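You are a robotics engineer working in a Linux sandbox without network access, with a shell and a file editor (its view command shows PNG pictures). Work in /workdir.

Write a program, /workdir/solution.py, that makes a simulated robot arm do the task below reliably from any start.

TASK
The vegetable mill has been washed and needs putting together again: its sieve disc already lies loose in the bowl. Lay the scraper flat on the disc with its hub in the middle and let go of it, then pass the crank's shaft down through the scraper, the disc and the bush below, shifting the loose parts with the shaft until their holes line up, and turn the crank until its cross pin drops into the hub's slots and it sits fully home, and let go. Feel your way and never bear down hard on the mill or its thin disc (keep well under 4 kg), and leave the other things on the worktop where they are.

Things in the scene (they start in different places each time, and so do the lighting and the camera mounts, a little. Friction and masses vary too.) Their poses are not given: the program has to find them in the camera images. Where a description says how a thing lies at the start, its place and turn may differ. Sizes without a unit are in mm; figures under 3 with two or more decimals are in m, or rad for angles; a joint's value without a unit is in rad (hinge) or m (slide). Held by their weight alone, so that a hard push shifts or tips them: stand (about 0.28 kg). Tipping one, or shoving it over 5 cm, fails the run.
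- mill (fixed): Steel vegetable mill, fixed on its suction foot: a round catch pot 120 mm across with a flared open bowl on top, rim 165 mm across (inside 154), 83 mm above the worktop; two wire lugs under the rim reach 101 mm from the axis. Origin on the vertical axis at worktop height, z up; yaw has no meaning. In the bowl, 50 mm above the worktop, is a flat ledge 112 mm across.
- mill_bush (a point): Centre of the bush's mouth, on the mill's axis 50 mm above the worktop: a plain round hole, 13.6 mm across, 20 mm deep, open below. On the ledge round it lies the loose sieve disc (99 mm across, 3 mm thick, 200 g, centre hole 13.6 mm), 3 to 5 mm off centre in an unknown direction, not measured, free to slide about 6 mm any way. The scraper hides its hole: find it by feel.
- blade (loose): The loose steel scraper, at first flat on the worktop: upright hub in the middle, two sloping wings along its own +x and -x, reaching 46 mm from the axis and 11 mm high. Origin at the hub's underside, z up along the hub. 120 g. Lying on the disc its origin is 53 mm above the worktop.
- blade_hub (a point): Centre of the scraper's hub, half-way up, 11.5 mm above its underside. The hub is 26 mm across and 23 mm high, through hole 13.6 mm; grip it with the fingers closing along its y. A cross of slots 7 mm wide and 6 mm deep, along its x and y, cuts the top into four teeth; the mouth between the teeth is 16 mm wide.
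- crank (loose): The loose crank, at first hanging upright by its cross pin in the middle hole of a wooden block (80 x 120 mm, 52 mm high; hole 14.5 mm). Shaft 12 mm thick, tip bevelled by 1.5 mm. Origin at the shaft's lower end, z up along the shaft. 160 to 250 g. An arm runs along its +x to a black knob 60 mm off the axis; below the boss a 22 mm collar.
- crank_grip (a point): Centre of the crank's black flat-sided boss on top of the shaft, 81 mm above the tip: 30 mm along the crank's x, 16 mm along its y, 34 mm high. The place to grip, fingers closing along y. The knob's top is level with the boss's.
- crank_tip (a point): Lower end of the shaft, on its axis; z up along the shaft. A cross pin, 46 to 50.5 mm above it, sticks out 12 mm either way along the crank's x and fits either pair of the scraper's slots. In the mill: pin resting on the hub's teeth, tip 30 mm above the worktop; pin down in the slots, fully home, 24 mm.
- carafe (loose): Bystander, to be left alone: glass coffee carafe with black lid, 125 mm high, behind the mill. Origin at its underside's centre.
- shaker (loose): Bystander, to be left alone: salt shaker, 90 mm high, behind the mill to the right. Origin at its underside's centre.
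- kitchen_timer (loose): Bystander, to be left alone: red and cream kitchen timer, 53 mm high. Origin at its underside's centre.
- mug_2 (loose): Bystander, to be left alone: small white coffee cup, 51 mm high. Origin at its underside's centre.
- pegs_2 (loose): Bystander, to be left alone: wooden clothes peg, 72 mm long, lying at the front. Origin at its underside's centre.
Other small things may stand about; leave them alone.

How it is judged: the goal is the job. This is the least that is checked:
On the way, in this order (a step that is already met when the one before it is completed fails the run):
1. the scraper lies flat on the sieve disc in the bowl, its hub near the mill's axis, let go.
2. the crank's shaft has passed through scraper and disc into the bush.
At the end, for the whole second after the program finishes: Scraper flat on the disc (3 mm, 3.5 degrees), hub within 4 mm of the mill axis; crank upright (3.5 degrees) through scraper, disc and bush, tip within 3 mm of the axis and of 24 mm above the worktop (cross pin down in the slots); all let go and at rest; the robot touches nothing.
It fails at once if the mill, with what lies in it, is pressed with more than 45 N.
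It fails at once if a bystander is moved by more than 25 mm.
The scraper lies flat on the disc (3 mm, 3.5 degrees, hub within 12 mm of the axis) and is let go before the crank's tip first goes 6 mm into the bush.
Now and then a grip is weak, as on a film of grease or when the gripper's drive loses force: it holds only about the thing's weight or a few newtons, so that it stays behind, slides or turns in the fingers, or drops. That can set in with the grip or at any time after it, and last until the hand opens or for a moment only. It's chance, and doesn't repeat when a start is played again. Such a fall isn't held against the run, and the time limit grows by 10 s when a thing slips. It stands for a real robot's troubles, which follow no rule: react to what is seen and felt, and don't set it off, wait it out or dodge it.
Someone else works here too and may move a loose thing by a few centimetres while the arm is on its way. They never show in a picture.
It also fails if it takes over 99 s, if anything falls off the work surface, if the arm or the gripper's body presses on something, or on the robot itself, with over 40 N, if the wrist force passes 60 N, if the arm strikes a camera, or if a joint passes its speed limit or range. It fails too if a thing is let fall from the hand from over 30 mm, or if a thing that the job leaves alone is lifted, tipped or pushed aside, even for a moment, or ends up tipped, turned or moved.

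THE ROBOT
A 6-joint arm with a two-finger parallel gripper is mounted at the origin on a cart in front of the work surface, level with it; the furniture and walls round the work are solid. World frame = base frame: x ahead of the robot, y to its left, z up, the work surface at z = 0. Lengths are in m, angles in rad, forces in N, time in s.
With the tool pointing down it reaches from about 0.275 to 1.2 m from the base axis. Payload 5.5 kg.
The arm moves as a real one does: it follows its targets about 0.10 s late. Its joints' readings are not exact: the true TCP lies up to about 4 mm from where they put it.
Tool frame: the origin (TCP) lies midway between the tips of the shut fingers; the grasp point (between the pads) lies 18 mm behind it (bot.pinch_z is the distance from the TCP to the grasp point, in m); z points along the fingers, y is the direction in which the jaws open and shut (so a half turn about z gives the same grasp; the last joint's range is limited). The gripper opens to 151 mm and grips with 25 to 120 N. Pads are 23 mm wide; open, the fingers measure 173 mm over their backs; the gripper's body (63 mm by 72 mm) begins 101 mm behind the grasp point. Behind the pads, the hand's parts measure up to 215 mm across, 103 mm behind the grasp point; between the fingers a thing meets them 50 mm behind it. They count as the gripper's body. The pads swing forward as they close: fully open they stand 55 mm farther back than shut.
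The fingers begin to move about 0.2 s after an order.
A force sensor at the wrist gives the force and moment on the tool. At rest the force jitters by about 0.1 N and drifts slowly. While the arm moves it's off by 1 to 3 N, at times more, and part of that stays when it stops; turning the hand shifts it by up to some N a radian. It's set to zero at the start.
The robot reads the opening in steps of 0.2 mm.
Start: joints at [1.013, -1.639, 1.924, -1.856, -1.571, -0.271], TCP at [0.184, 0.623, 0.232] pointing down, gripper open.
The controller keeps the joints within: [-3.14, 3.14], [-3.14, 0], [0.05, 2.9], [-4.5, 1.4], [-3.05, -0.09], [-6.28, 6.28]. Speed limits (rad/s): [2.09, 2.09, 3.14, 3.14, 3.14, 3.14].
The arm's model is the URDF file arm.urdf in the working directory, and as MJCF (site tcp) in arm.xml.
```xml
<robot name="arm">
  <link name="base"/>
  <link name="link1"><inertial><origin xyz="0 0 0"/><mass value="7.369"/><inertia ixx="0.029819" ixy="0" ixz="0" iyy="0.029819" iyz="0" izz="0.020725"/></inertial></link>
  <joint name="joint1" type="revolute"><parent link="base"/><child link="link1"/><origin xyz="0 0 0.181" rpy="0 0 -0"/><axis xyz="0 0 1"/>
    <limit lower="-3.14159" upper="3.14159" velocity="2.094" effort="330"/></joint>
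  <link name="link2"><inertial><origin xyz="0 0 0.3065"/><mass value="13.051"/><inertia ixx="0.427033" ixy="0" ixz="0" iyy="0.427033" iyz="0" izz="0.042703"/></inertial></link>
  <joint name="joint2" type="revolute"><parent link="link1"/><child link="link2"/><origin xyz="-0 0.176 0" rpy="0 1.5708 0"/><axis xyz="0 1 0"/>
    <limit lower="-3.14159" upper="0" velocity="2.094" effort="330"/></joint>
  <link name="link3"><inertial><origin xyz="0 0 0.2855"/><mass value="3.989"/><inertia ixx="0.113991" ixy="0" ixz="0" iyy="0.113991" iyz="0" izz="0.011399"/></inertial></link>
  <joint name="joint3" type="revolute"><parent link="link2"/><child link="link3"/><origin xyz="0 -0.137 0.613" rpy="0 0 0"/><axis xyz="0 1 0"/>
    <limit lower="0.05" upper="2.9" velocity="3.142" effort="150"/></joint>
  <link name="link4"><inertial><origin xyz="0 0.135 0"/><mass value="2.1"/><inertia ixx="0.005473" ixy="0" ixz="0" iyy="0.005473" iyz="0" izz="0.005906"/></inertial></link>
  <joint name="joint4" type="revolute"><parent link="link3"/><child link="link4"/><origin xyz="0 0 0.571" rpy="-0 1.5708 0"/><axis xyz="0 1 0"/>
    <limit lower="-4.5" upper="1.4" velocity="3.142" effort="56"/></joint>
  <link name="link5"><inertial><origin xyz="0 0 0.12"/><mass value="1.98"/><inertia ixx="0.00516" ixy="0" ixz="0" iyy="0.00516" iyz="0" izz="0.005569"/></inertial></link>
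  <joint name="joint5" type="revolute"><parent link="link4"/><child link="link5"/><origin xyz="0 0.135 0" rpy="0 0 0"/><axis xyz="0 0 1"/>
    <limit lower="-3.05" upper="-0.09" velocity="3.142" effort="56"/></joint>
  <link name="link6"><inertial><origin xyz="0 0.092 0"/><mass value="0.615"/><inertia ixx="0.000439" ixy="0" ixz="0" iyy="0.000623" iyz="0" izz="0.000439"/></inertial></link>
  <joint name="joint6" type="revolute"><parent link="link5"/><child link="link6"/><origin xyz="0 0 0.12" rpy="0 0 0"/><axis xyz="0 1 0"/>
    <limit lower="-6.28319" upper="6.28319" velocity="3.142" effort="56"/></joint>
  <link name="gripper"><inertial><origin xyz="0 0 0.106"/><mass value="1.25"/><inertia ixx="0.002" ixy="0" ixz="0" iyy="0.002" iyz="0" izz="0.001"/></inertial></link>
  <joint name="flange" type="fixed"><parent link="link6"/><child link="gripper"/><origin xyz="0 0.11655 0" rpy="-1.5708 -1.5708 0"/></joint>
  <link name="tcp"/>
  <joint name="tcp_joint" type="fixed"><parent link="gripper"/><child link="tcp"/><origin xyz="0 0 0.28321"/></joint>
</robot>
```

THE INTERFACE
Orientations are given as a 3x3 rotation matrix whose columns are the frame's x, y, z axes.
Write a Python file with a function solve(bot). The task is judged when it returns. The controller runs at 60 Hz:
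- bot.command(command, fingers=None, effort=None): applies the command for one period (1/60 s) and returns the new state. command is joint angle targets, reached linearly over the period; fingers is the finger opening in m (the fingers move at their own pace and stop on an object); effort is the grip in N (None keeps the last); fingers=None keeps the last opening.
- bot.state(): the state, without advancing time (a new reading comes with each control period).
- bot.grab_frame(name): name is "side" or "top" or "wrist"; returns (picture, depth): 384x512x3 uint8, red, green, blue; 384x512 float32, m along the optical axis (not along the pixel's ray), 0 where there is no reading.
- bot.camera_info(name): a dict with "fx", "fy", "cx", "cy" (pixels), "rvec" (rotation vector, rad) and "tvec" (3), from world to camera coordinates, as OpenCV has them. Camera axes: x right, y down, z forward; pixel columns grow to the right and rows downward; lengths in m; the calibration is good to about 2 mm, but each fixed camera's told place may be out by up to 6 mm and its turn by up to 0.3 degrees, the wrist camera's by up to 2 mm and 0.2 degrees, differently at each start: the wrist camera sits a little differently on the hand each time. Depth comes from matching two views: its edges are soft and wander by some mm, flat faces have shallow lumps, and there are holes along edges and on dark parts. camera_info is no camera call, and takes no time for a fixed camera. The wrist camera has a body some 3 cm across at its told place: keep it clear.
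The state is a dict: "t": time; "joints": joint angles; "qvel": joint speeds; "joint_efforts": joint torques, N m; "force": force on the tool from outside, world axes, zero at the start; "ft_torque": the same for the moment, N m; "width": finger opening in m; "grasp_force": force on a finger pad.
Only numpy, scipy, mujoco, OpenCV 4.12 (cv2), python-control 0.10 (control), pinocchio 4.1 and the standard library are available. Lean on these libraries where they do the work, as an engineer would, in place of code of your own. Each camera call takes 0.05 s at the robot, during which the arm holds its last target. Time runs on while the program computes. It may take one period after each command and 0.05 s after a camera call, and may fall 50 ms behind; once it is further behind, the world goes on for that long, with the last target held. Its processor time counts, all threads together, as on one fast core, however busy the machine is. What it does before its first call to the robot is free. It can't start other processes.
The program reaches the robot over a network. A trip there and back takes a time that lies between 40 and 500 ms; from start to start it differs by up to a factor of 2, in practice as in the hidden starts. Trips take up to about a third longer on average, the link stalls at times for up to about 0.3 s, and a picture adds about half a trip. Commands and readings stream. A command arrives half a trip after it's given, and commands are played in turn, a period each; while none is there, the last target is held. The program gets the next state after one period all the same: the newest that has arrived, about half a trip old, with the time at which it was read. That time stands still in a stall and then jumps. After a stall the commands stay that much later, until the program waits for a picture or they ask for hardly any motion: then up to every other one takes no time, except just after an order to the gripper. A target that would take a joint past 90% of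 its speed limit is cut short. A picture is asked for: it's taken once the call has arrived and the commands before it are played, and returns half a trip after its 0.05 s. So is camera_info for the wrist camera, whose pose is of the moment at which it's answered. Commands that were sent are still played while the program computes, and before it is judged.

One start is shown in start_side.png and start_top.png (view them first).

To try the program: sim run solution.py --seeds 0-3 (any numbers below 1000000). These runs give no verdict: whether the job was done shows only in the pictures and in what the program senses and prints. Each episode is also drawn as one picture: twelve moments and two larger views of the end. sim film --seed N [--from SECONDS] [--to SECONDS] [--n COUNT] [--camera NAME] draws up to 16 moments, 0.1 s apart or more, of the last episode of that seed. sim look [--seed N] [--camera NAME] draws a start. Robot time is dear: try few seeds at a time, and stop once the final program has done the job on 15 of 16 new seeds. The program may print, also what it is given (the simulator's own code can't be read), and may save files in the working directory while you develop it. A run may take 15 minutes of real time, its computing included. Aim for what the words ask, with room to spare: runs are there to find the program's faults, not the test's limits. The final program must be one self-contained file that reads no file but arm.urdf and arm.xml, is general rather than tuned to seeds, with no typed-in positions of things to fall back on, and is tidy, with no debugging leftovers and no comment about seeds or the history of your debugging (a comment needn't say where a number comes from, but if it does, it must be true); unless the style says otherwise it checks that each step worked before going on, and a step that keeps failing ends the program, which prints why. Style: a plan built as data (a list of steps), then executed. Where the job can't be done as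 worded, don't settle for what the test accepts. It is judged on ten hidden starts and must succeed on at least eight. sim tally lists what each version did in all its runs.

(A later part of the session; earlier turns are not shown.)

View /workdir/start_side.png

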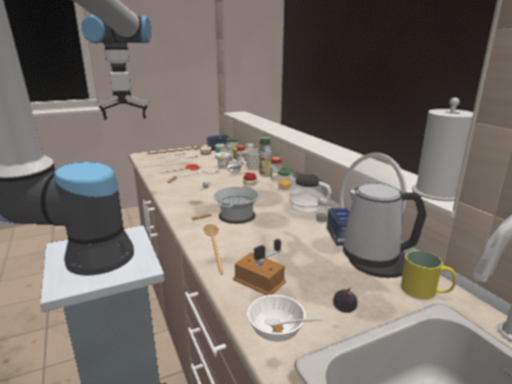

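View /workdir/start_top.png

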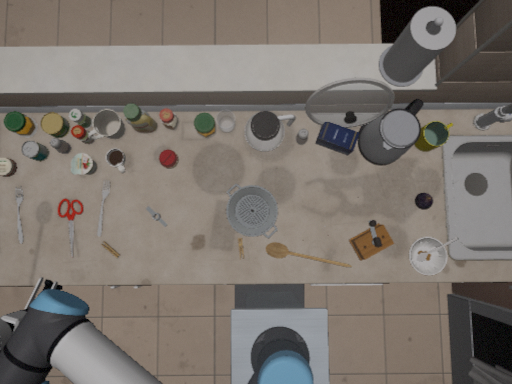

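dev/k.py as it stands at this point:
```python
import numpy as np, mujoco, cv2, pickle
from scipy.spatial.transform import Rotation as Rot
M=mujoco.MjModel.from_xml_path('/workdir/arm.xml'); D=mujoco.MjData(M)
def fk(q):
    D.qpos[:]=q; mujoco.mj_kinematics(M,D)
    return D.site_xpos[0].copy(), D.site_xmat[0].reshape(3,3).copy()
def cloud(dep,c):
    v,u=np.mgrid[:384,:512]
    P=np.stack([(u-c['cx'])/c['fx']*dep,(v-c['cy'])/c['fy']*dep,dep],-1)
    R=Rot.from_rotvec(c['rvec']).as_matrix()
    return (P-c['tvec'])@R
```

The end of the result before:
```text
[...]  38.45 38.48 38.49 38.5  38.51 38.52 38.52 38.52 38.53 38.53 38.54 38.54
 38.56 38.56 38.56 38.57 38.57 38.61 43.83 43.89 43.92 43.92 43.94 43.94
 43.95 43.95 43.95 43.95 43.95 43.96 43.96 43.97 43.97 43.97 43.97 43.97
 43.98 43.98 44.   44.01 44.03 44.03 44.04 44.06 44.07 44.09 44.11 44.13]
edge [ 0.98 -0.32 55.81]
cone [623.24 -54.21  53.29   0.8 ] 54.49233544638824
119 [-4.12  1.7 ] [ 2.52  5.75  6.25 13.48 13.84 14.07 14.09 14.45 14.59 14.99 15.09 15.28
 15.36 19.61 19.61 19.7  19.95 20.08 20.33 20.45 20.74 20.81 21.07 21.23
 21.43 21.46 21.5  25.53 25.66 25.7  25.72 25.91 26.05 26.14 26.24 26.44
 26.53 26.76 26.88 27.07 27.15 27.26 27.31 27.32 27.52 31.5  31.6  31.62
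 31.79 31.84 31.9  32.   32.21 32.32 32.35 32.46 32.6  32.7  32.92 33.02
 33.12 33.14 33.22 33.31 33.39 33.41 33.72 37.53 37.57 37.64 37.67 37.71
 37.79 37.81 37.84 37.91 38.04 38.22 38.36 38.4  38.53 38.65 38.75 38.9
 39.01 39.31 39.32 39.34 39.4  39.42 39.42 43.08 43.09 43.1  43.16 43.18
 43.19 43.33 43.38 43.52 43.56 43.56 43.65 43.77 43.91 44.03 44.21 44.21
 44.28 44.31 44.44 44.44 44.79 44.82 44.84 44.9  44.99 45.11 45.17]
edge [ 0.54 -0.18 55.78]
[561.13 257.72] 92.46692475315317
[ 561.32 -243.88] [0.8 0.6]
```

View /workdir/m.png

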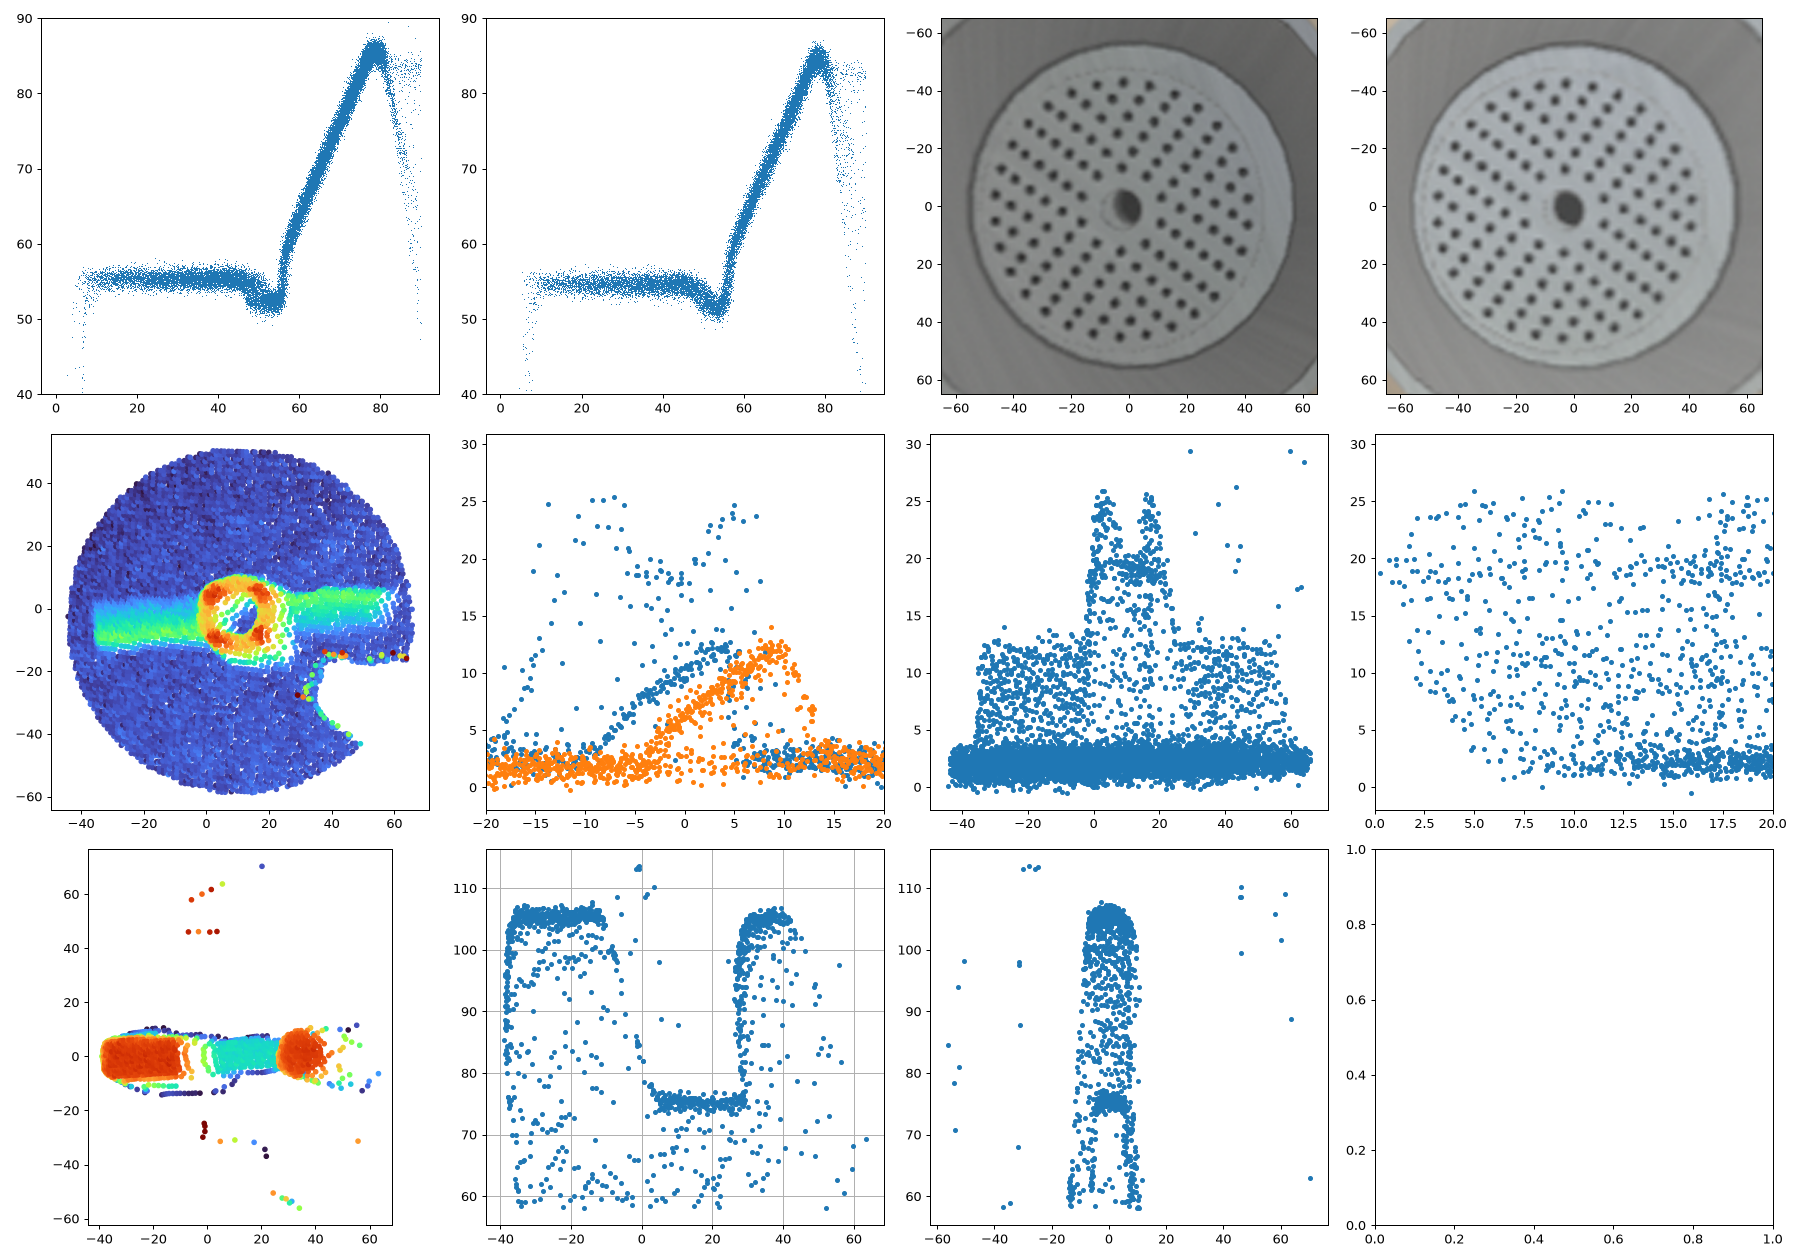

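```bash
cd /workdir; (cat dev/base.py; cat <<'E'
def solve(bot):
    a=A(bot)
    a.hold(.1,fingers=.055)
    y=np.radians(-83.5)
    a.move([.5607,.2673,.2],y); a.move([.5607,.2673,.05],y); a.pic('pre')
    a.move([.5607,.2673,.007],y,1); a.hold(1.5,fingers=0,effort=40);a.pic('grip')
    a.move([.5607,.2673,.17],y);a.pic('held')
    a.move([.619,-.051,.17],y);a.move([.617,-.051,.10],y);a.pic('over')
    a.move([.6175,-.0505,.066],y,1);a.hold(.6);f0=a.s['force'].copy()
    while a.p[2]>.05 and a.s['force'][2]-f0[2]<8: a.step(a.p-[0,0,.0015/60],y)
    a.hold(1);print(a.p,a.s['force']-f0)
    a.move(a.p+[0,0,.0005]);a.hold(1.2,fingers=.055);a.move(a.p+[0,0,.12]);a.pic('placed')
    y=np.radians(216.9)
    a.move([.5429,-.2577,.2],y,4);a.move([.5429,-.2577,.12],y);a.pic('crank');a.move([.5429,-.2577,.074],y,1)
    a.hold(1.5,fingers=0,effort=60);a.pic('grip')
    a.move([.5429,-.2577,.19],y,1.5);a.pic('held')
    a.move([.619,-.052,.19],y);a.move([.619,-.052,.16],y);a.pic('over')
    a.move([.619+.03,-.052+.0225,.16],y);a.pic('over')
    a.save('e2')
E
) > dev/e2.py; sim run dev/e2.py --seeds 1; cd dev; cat > show2.py <<'E'
from k import *
import sys
L,P=pickle.load(open(sys.argv[1]+'.pkl','rb'))
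rows=[]
for f in P:
  W=cloud(f['dep'],f['c']);z=np.clip((W[...,2]-f['p'][2]+.1)/.15,0,1);v=cv2.applyColorMap((z*255).astype('u1'),cv2.COLORMAP_TURBO);v[f['dep']==0]=0
  s=np.s_[110:290,190:320]
  rows.append(cv2.resize(np.vstack([f['im'][...,::-1][s],v[s]]),None,fx=3,fy=3,interpolation=0))
cv2.imwrite('../m.png',np.hstack(rows[:5]));cv2.imwrite('../m2.png',np.hstack(rows[5:]))
import matplotlib; matplotlib.use('Agg'); import matplotlib.pyplot as plt
fig,ax=plt.subplots(4,figsize=(18,12),sharex=True)
ax[0].plot(L[:,0],L[:,[3,7]]);ax[1].plot(L[:,0],L[:,8:11]);ax[2].plot(L[:,0],L[:,11:14]);ax[3].plot(L[:,0],L[:,14]*1e3,L[:,0],L[:,15]);plt.tight_layout();plt.savefig('../m3.png')
m=(L[:,3]<.0625)&(L[:,3]>.05)&(L[:,2]<0);np.set_printoptions(precision=2,suppress=True);print((L[m][::10][:,[0,3,7,8,9,10]]*[1,1e3,1e3,1,1,1]))
E
python3 show2.py e2
```

View /workdir/m.png

View /workdir/m2.png

View /workdir/m3.png

```text
seed 1: ran (38.55 s)
  peaks (forces smoothed over 0.04 s; joint_speed as a share of its limit): {'wrist_N': 10.01, 'joint_speed': 0.83}
  printed:
    pre 3.75 err [-0.028   0.0071 -0.0112] cam [  98.151     9.7393 -222.782 ] [-0.2896 -0.2898  1.5505] [-0.4019  0.8058 -0.0197] 0.054946
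    grip 6.94 err [0.4648 0.0913 0.3666] cam [  98.1516    9.7443 -222.7959] [-0.2896 -0.2898  1.5505] [0.0573 1.0038 4.4172] 0.022244
    held 8.17 err [-0.0874 -0.0248 -0.1215] cam [  98.1301    9.7687 -222.7777] [-0.2896 -0.2898  1.5505] [-0.2371  0.6526 -1.0723] 0.022244
    over 10.32 err [-0.1014  0.0233 -0.1006] cam [  98.1241    9.7585 -222.7639] [-0.2896 -0.2898  1.5505] [-0.745   0.5721 -1.1674] 0.022244
    [ 0.6175 -0.0505  0.0537] [-1.655   0.0407  9.5876]
    placed 23.8 err [-0.0068  0.0183 -0.0093] cam [  98.1529    9.7658 -222.7865] [-0.2896 -0.2898  1.5505] [-0.4105  0.8443  0.0891] 0.054946
    crank 28.89 err [ 0.0077  0.0031 -0.0098] cam [  98.1485    9.7649 -222.7813] [-0.2896 -0.2898  1.5505] [-0.1024  0.7109  0.1613] 0.054946
    grip 32.08 err [ 0.3186 -0.3159  0.3519] cam [  98.1445    9.7739 -222.7712] [-0.2896 -0.2898  1.5505] [0.6213 0.3661 2.8871] 0.013611999999999999
    held 34.27 err [-0.1262  0.1178 -0.2147] cam [  98.1356    9.7654 -222.7661] [-0.2896 -0.2897  1.5505] [-0.1653  0.9464 -2.1363] 0.013611999999999999
    over 36.08 err [-0.1808  0.0652 -0.2025] cam [  98.1371    9.7618 -222.7521] [-0.2896 -0.2898  1.5505] [-0.0459  0.7212 -2.0399] 0.013611999999999999
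    over 37.17 err [-0.2024  0.0459 -0.227 ] cam [  98.1201    9.7649 -222.7689] [-0.2896 -0.2898  1.5505] [-0.0645  0.6263 -1.9609] 0.013611999999999999
seed 1 drawn, picture: /workdir/pics/film_3_1.png
1 run
[[14.28 62.48 62.6  -0.45  0.97 -1.11]
 [14.44 62.23 62.37 -0.73  0.84 -1.38]
 [14.61 61.98 62.12 -0.69  0.9  -1.03]
 [14.78 61.73 61.88 -0.38  0.88 -1.3 ]
 [14.94 61.48 61.62 -0.74  0.98 -1.1 ]
 [15.11 61.23 61.36 -0.49  0.59 -1.2 ]
 [15.28 60.98 61.12 -0.79  0.92 -1.24]
 [15.44 60.73 60.86 -0.37  0.62 -0.84]
 [15.61 60.48 60.64 -0.49  0.73 -1.18]
 [15.78 60.23 60.49 -0.96  0.94  1.19]
 [15.94 59.98 60.42 -1.52  0.82  3.76]
 [16.11 59.73 60.3  -2.01  0.48  5.21]
 [16.27 59.48 60.08 -1.77  0.77  5.34]
 [16.44 59.23 59.85 -1.84  0.61  5.35]
 [16.61 58.98 59.59 -1.95  0.62  5.55]
 [16.77 58.73 59.36 -1.8   0.42  5.48]
 [16.94 58.48 59.12 -2.01  0.56  5.86]
 [17.11 58.23 58.89 -2.04  0.48  5.88]
 [17.27 57.98 58.61 -1.93  0.65  5.64]
 [17.44 57.73 58.35 -1.59  0.55  5.3 ]
 [17.61 57.48 58.1  -1.81  0.72  5.28]
 [17.77 57.23 57.84 -1.6   0.76  5.27]
 [17.94 56.98 57.59 -1.51  0.78  5.44]
 [18.11 56.73 57.34 -1.43  0.86  5.3 ]
 [18.27 56.48 57.1  -1.32  0.54  5.24]
 [18.44 56.23 56.83 -1.59  0.7   5.59]
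 [18.61 55.98 56.6  -1.48  0.66  5.13]
 [18.77 55.73 56.35 -1.52  0.41  5.14]
 [18.94 55.48 56.09 -1.42  0.26  5.27]
 [19.11 55.23 55.85 -1.63  0.11  5.22]
 [19.27 54.98 55.61 -1.29  0.22  5.11]
 [19.44 54.73 55.37 -1.21  0.46  4.98]
 [19.61 54.48 55.09 -1.4   0.26  5.22]
 [19.77 54.23 54.84 -1.3   0.15  4.88]
 [19.94 53.98 54.62 -1.38  0.27  5.01]
 [20.11 53.73 54.43 -1.76  0.67  7.17]
 [20.27 53.73 54.37 -1.83  0.99  8.86]
 [20.44 53.73 54.37 -1.81  0.83  8.73]
 [20.61 53.73 54.37 -1.99  0.82  8.58]
 [20.77 53.73 54.39 -1.92  0.8   8.67]
 [20.94 53.73 54.38 -1.84  0.76  8.52]
 [21.11 53.73 54.37 -1.98  0.58  8.6 ]
 [21.27 53.9  54.35 -1.78  0.8   8.63]
 [21.44 54.21 54.42 -0.13  0.1   3.86]
 [21.61 54.23 54.47 -0.28  0.19  2.51]
 [21.77 54.23 54.48 -0.12  0.17  2.14]
 [21.94 54.23 54.25 -0.7   0.34  0.33]
 [22.11 54.23 54.23 -0.66  0.65  0.09]
 [22.27 54.23 54.22 -0.47  0.38  0.35]
 [22.44 54.23 54.23 -0.48  0.54  0.22]
 [22.61 54.23 54.21 -0.55  0.54  0.32]
 [22.77 58.48 54.21 -0.47  0.65  0.08]]
```

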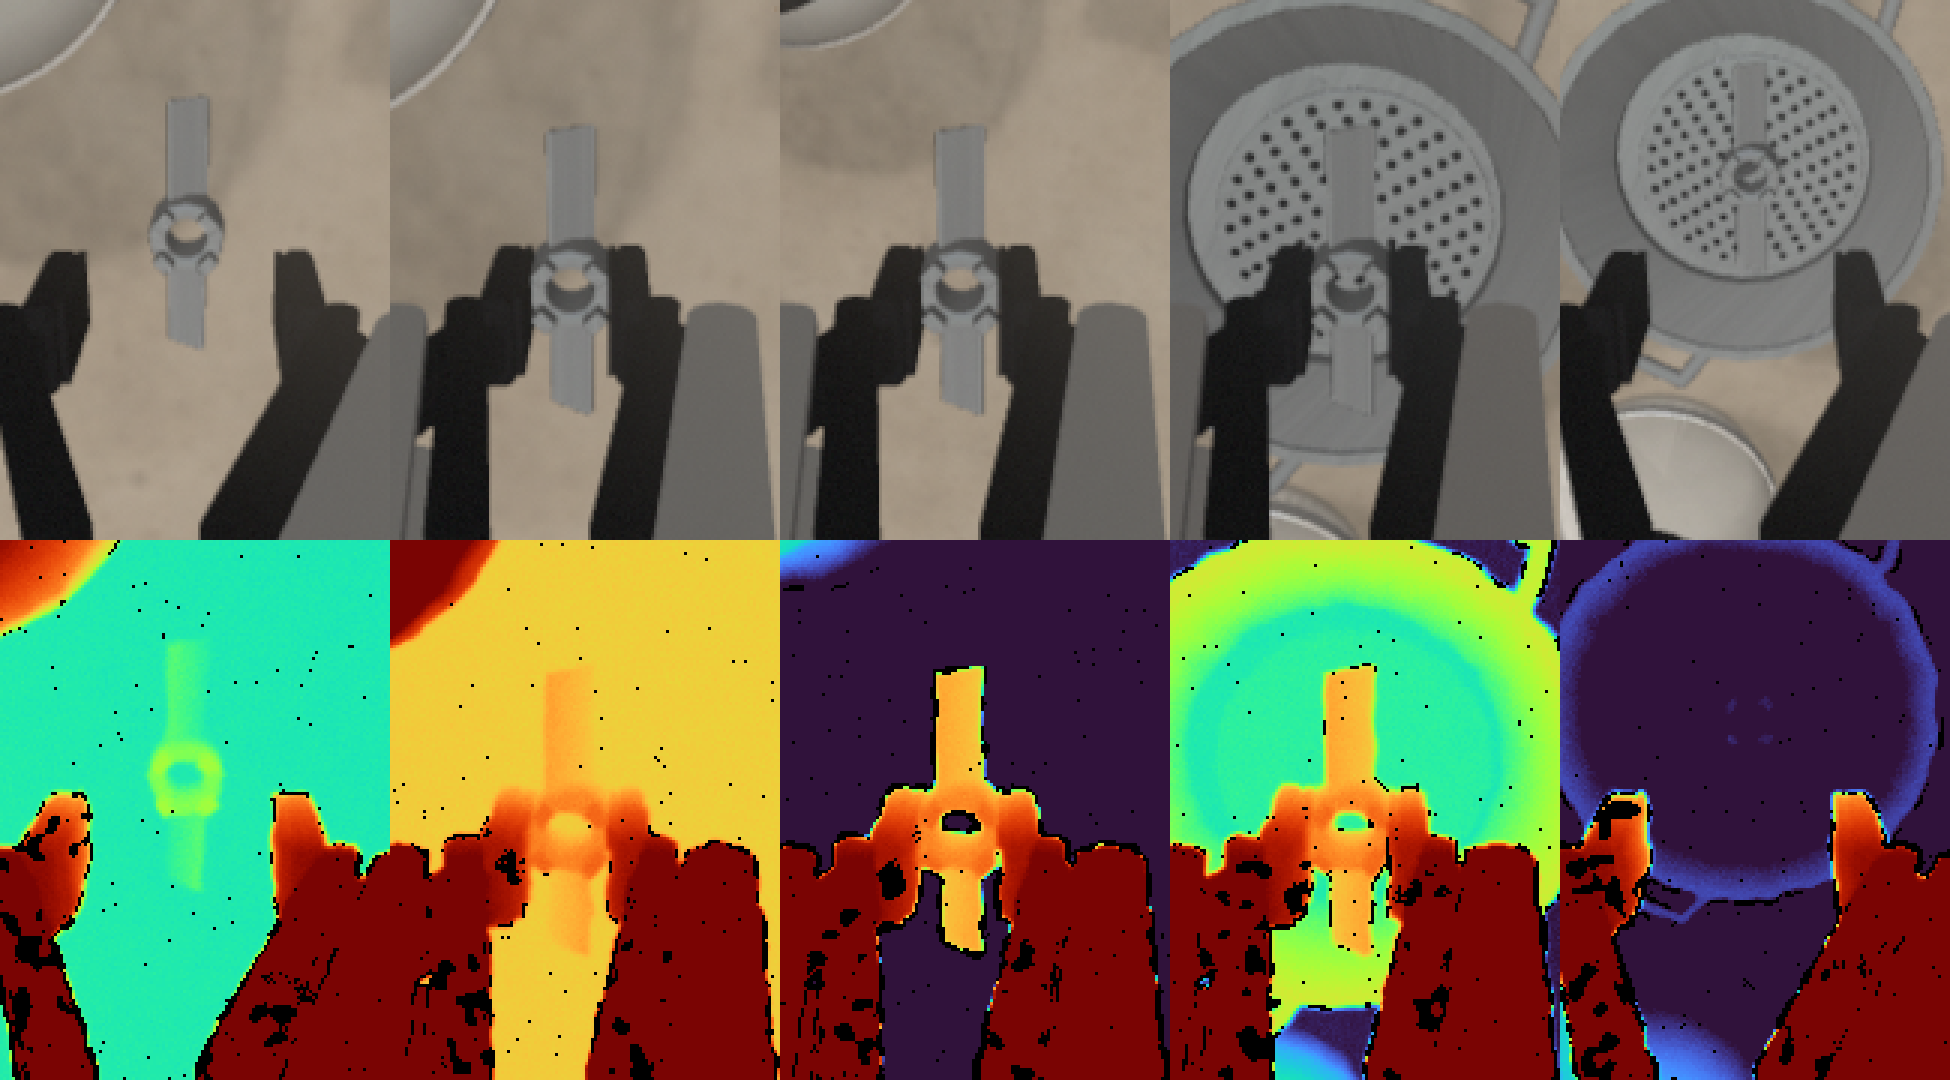

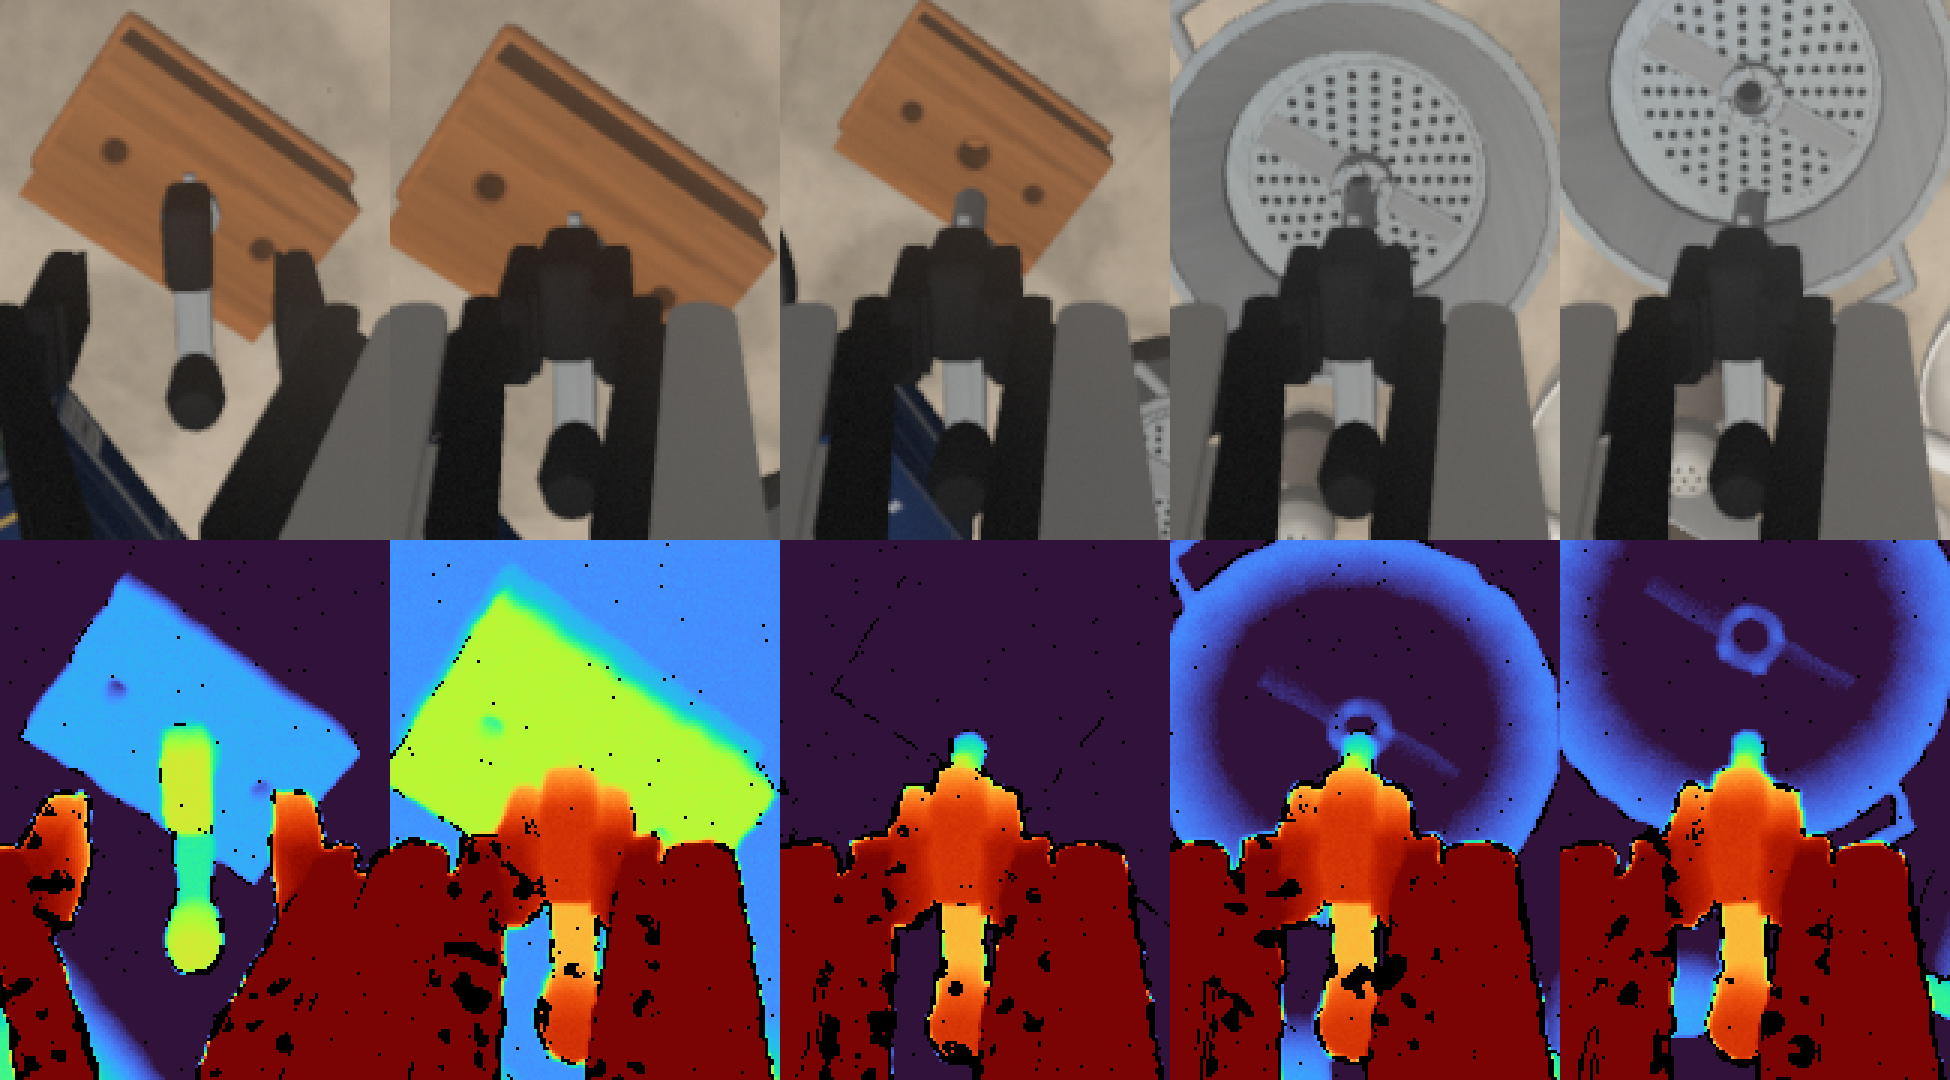

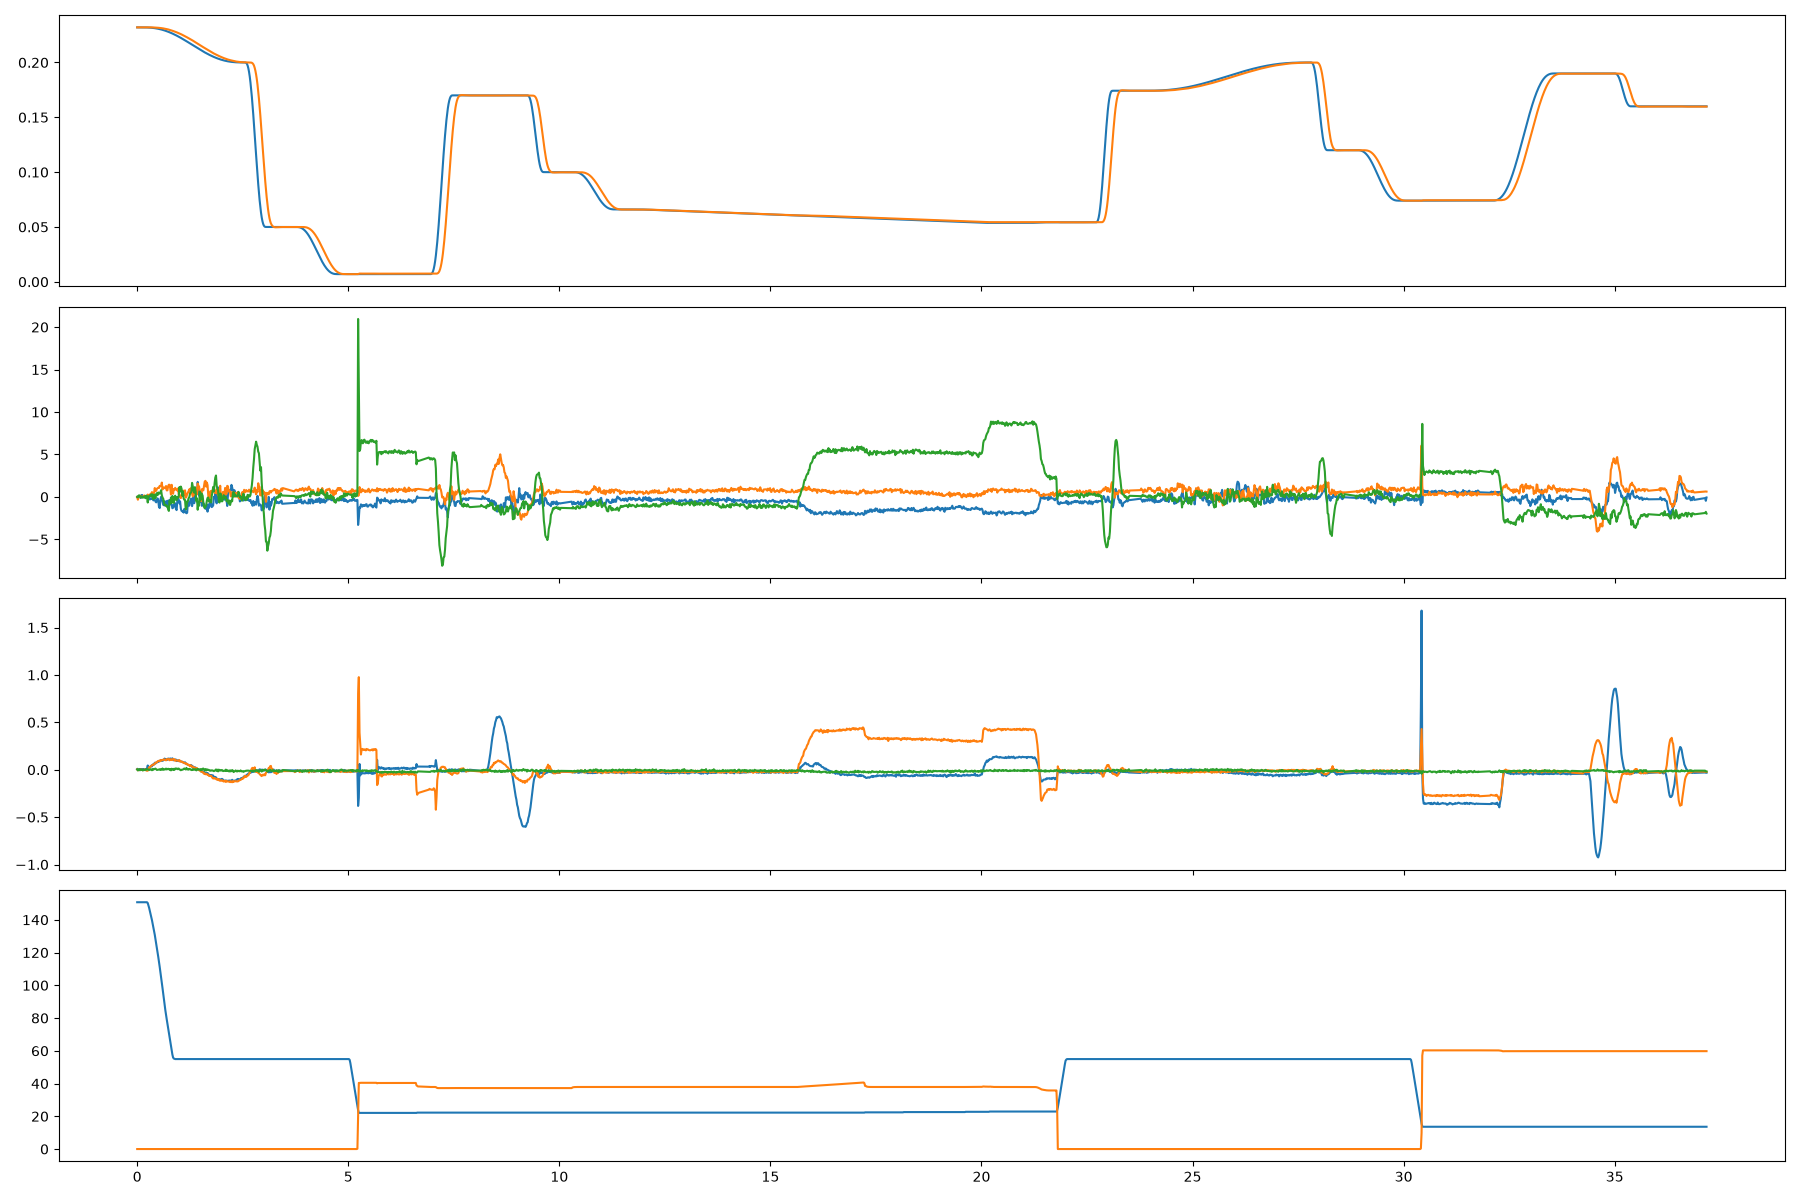

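```bash
cd /workdir/dev; cat > g2.py <<'E'
from k import *
import matplotlib; matplotlib.use('Agg'); import matplotlib.pyplot as plt
L,P=pickle.load(open('e2.pkl','rb'))
fig,ax=plt.subplots(3,4,figsize=(22,15));ax=ax.ravel()
def tool(f):
    d=f['dep']; k=np.ones((3,3),'u1'); g=cv2.dilate(d,k)-cv2.erode(d,k)
    p,R=fk(f['q']);return (cloud(d,f['c'])[(d>0)&(g<.012)]-p)@R*[1e3,-1e3,-1e3]
Q=np.vstack([tool(P[i]) for i in (2,3)]);Q=Q[(abs(Q[:,0])<60)&(abs(Q[:,1])<25)&(Q[:,2]>-15)&(Q[:,2]<30)]
ax[0].scatter(Q[:,0],Q[:,1],c=Q[:,2],s=8,cmap='turbo');m=abs(Q[:,1]+1)<9;ax[1].plot(Q[m,0],Q[m,2],'.')
m=Q[:,0]>19;ax[2].plot(Q[m,1],Q[m,2],'.');m=(Q[:,0]<-19)&(Q[:,2]<8);ax[2].plot(Q[m,1],Q[m,2],'.')
for i in (7,8,9):
  Q=tool(P[i]);Q=Q[(abs(Q[:,0])<90)&(abs(Q[:,1])<25)&(Q[:,2]>-75)&(Q[:,2]<40)]
  m=abs(Q[:,1]+1.5)<4;ax[5].plot(Q[m,0],Q[m,2],'.');m=Q[:,2]<-25;ax[6].plot(Q[m,0],Q[m,1],'.');m=(Q[:,2]>0)&(Q[:,2]<27)&(abs(Q[:,0])<25);ax[7].plot(Q[m,0],Q[m,1],'.')
ax[4].scatter(Q[:,0],Q[:,1],c=Q[:,2],s=8,cmap='turbo')
Q=tool(P[5]);Q=Q[(abs(Q[:,0])<90)&(abs(Q[:,1])<20)&(Q[:,2]>-65)&(Q[:,2]<-5)]
ax[8].scatter(Q[:,0],Q[:,1],c=Q[:,2],s=8,cmap='turbo');ax[9].plot(Q[:,0],Q[:,2],'.')
Q=tool(P[0]);Q=Q[(abs(Q[:,0])<90)&(abs(Q[:,1])<120)&(Q[:,2]>-10)];ax[10].plot(Q[:,1],Q[:,2],',');ax[11].plot(Q[:,0],Q[:,2],',')
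for a in ax:a.set_aspect(1);a.grid()
plt.tight_layout();plt.savefig('../m.png',dpi=90)
E
python3 g2.py
```

View /workdir/m.png

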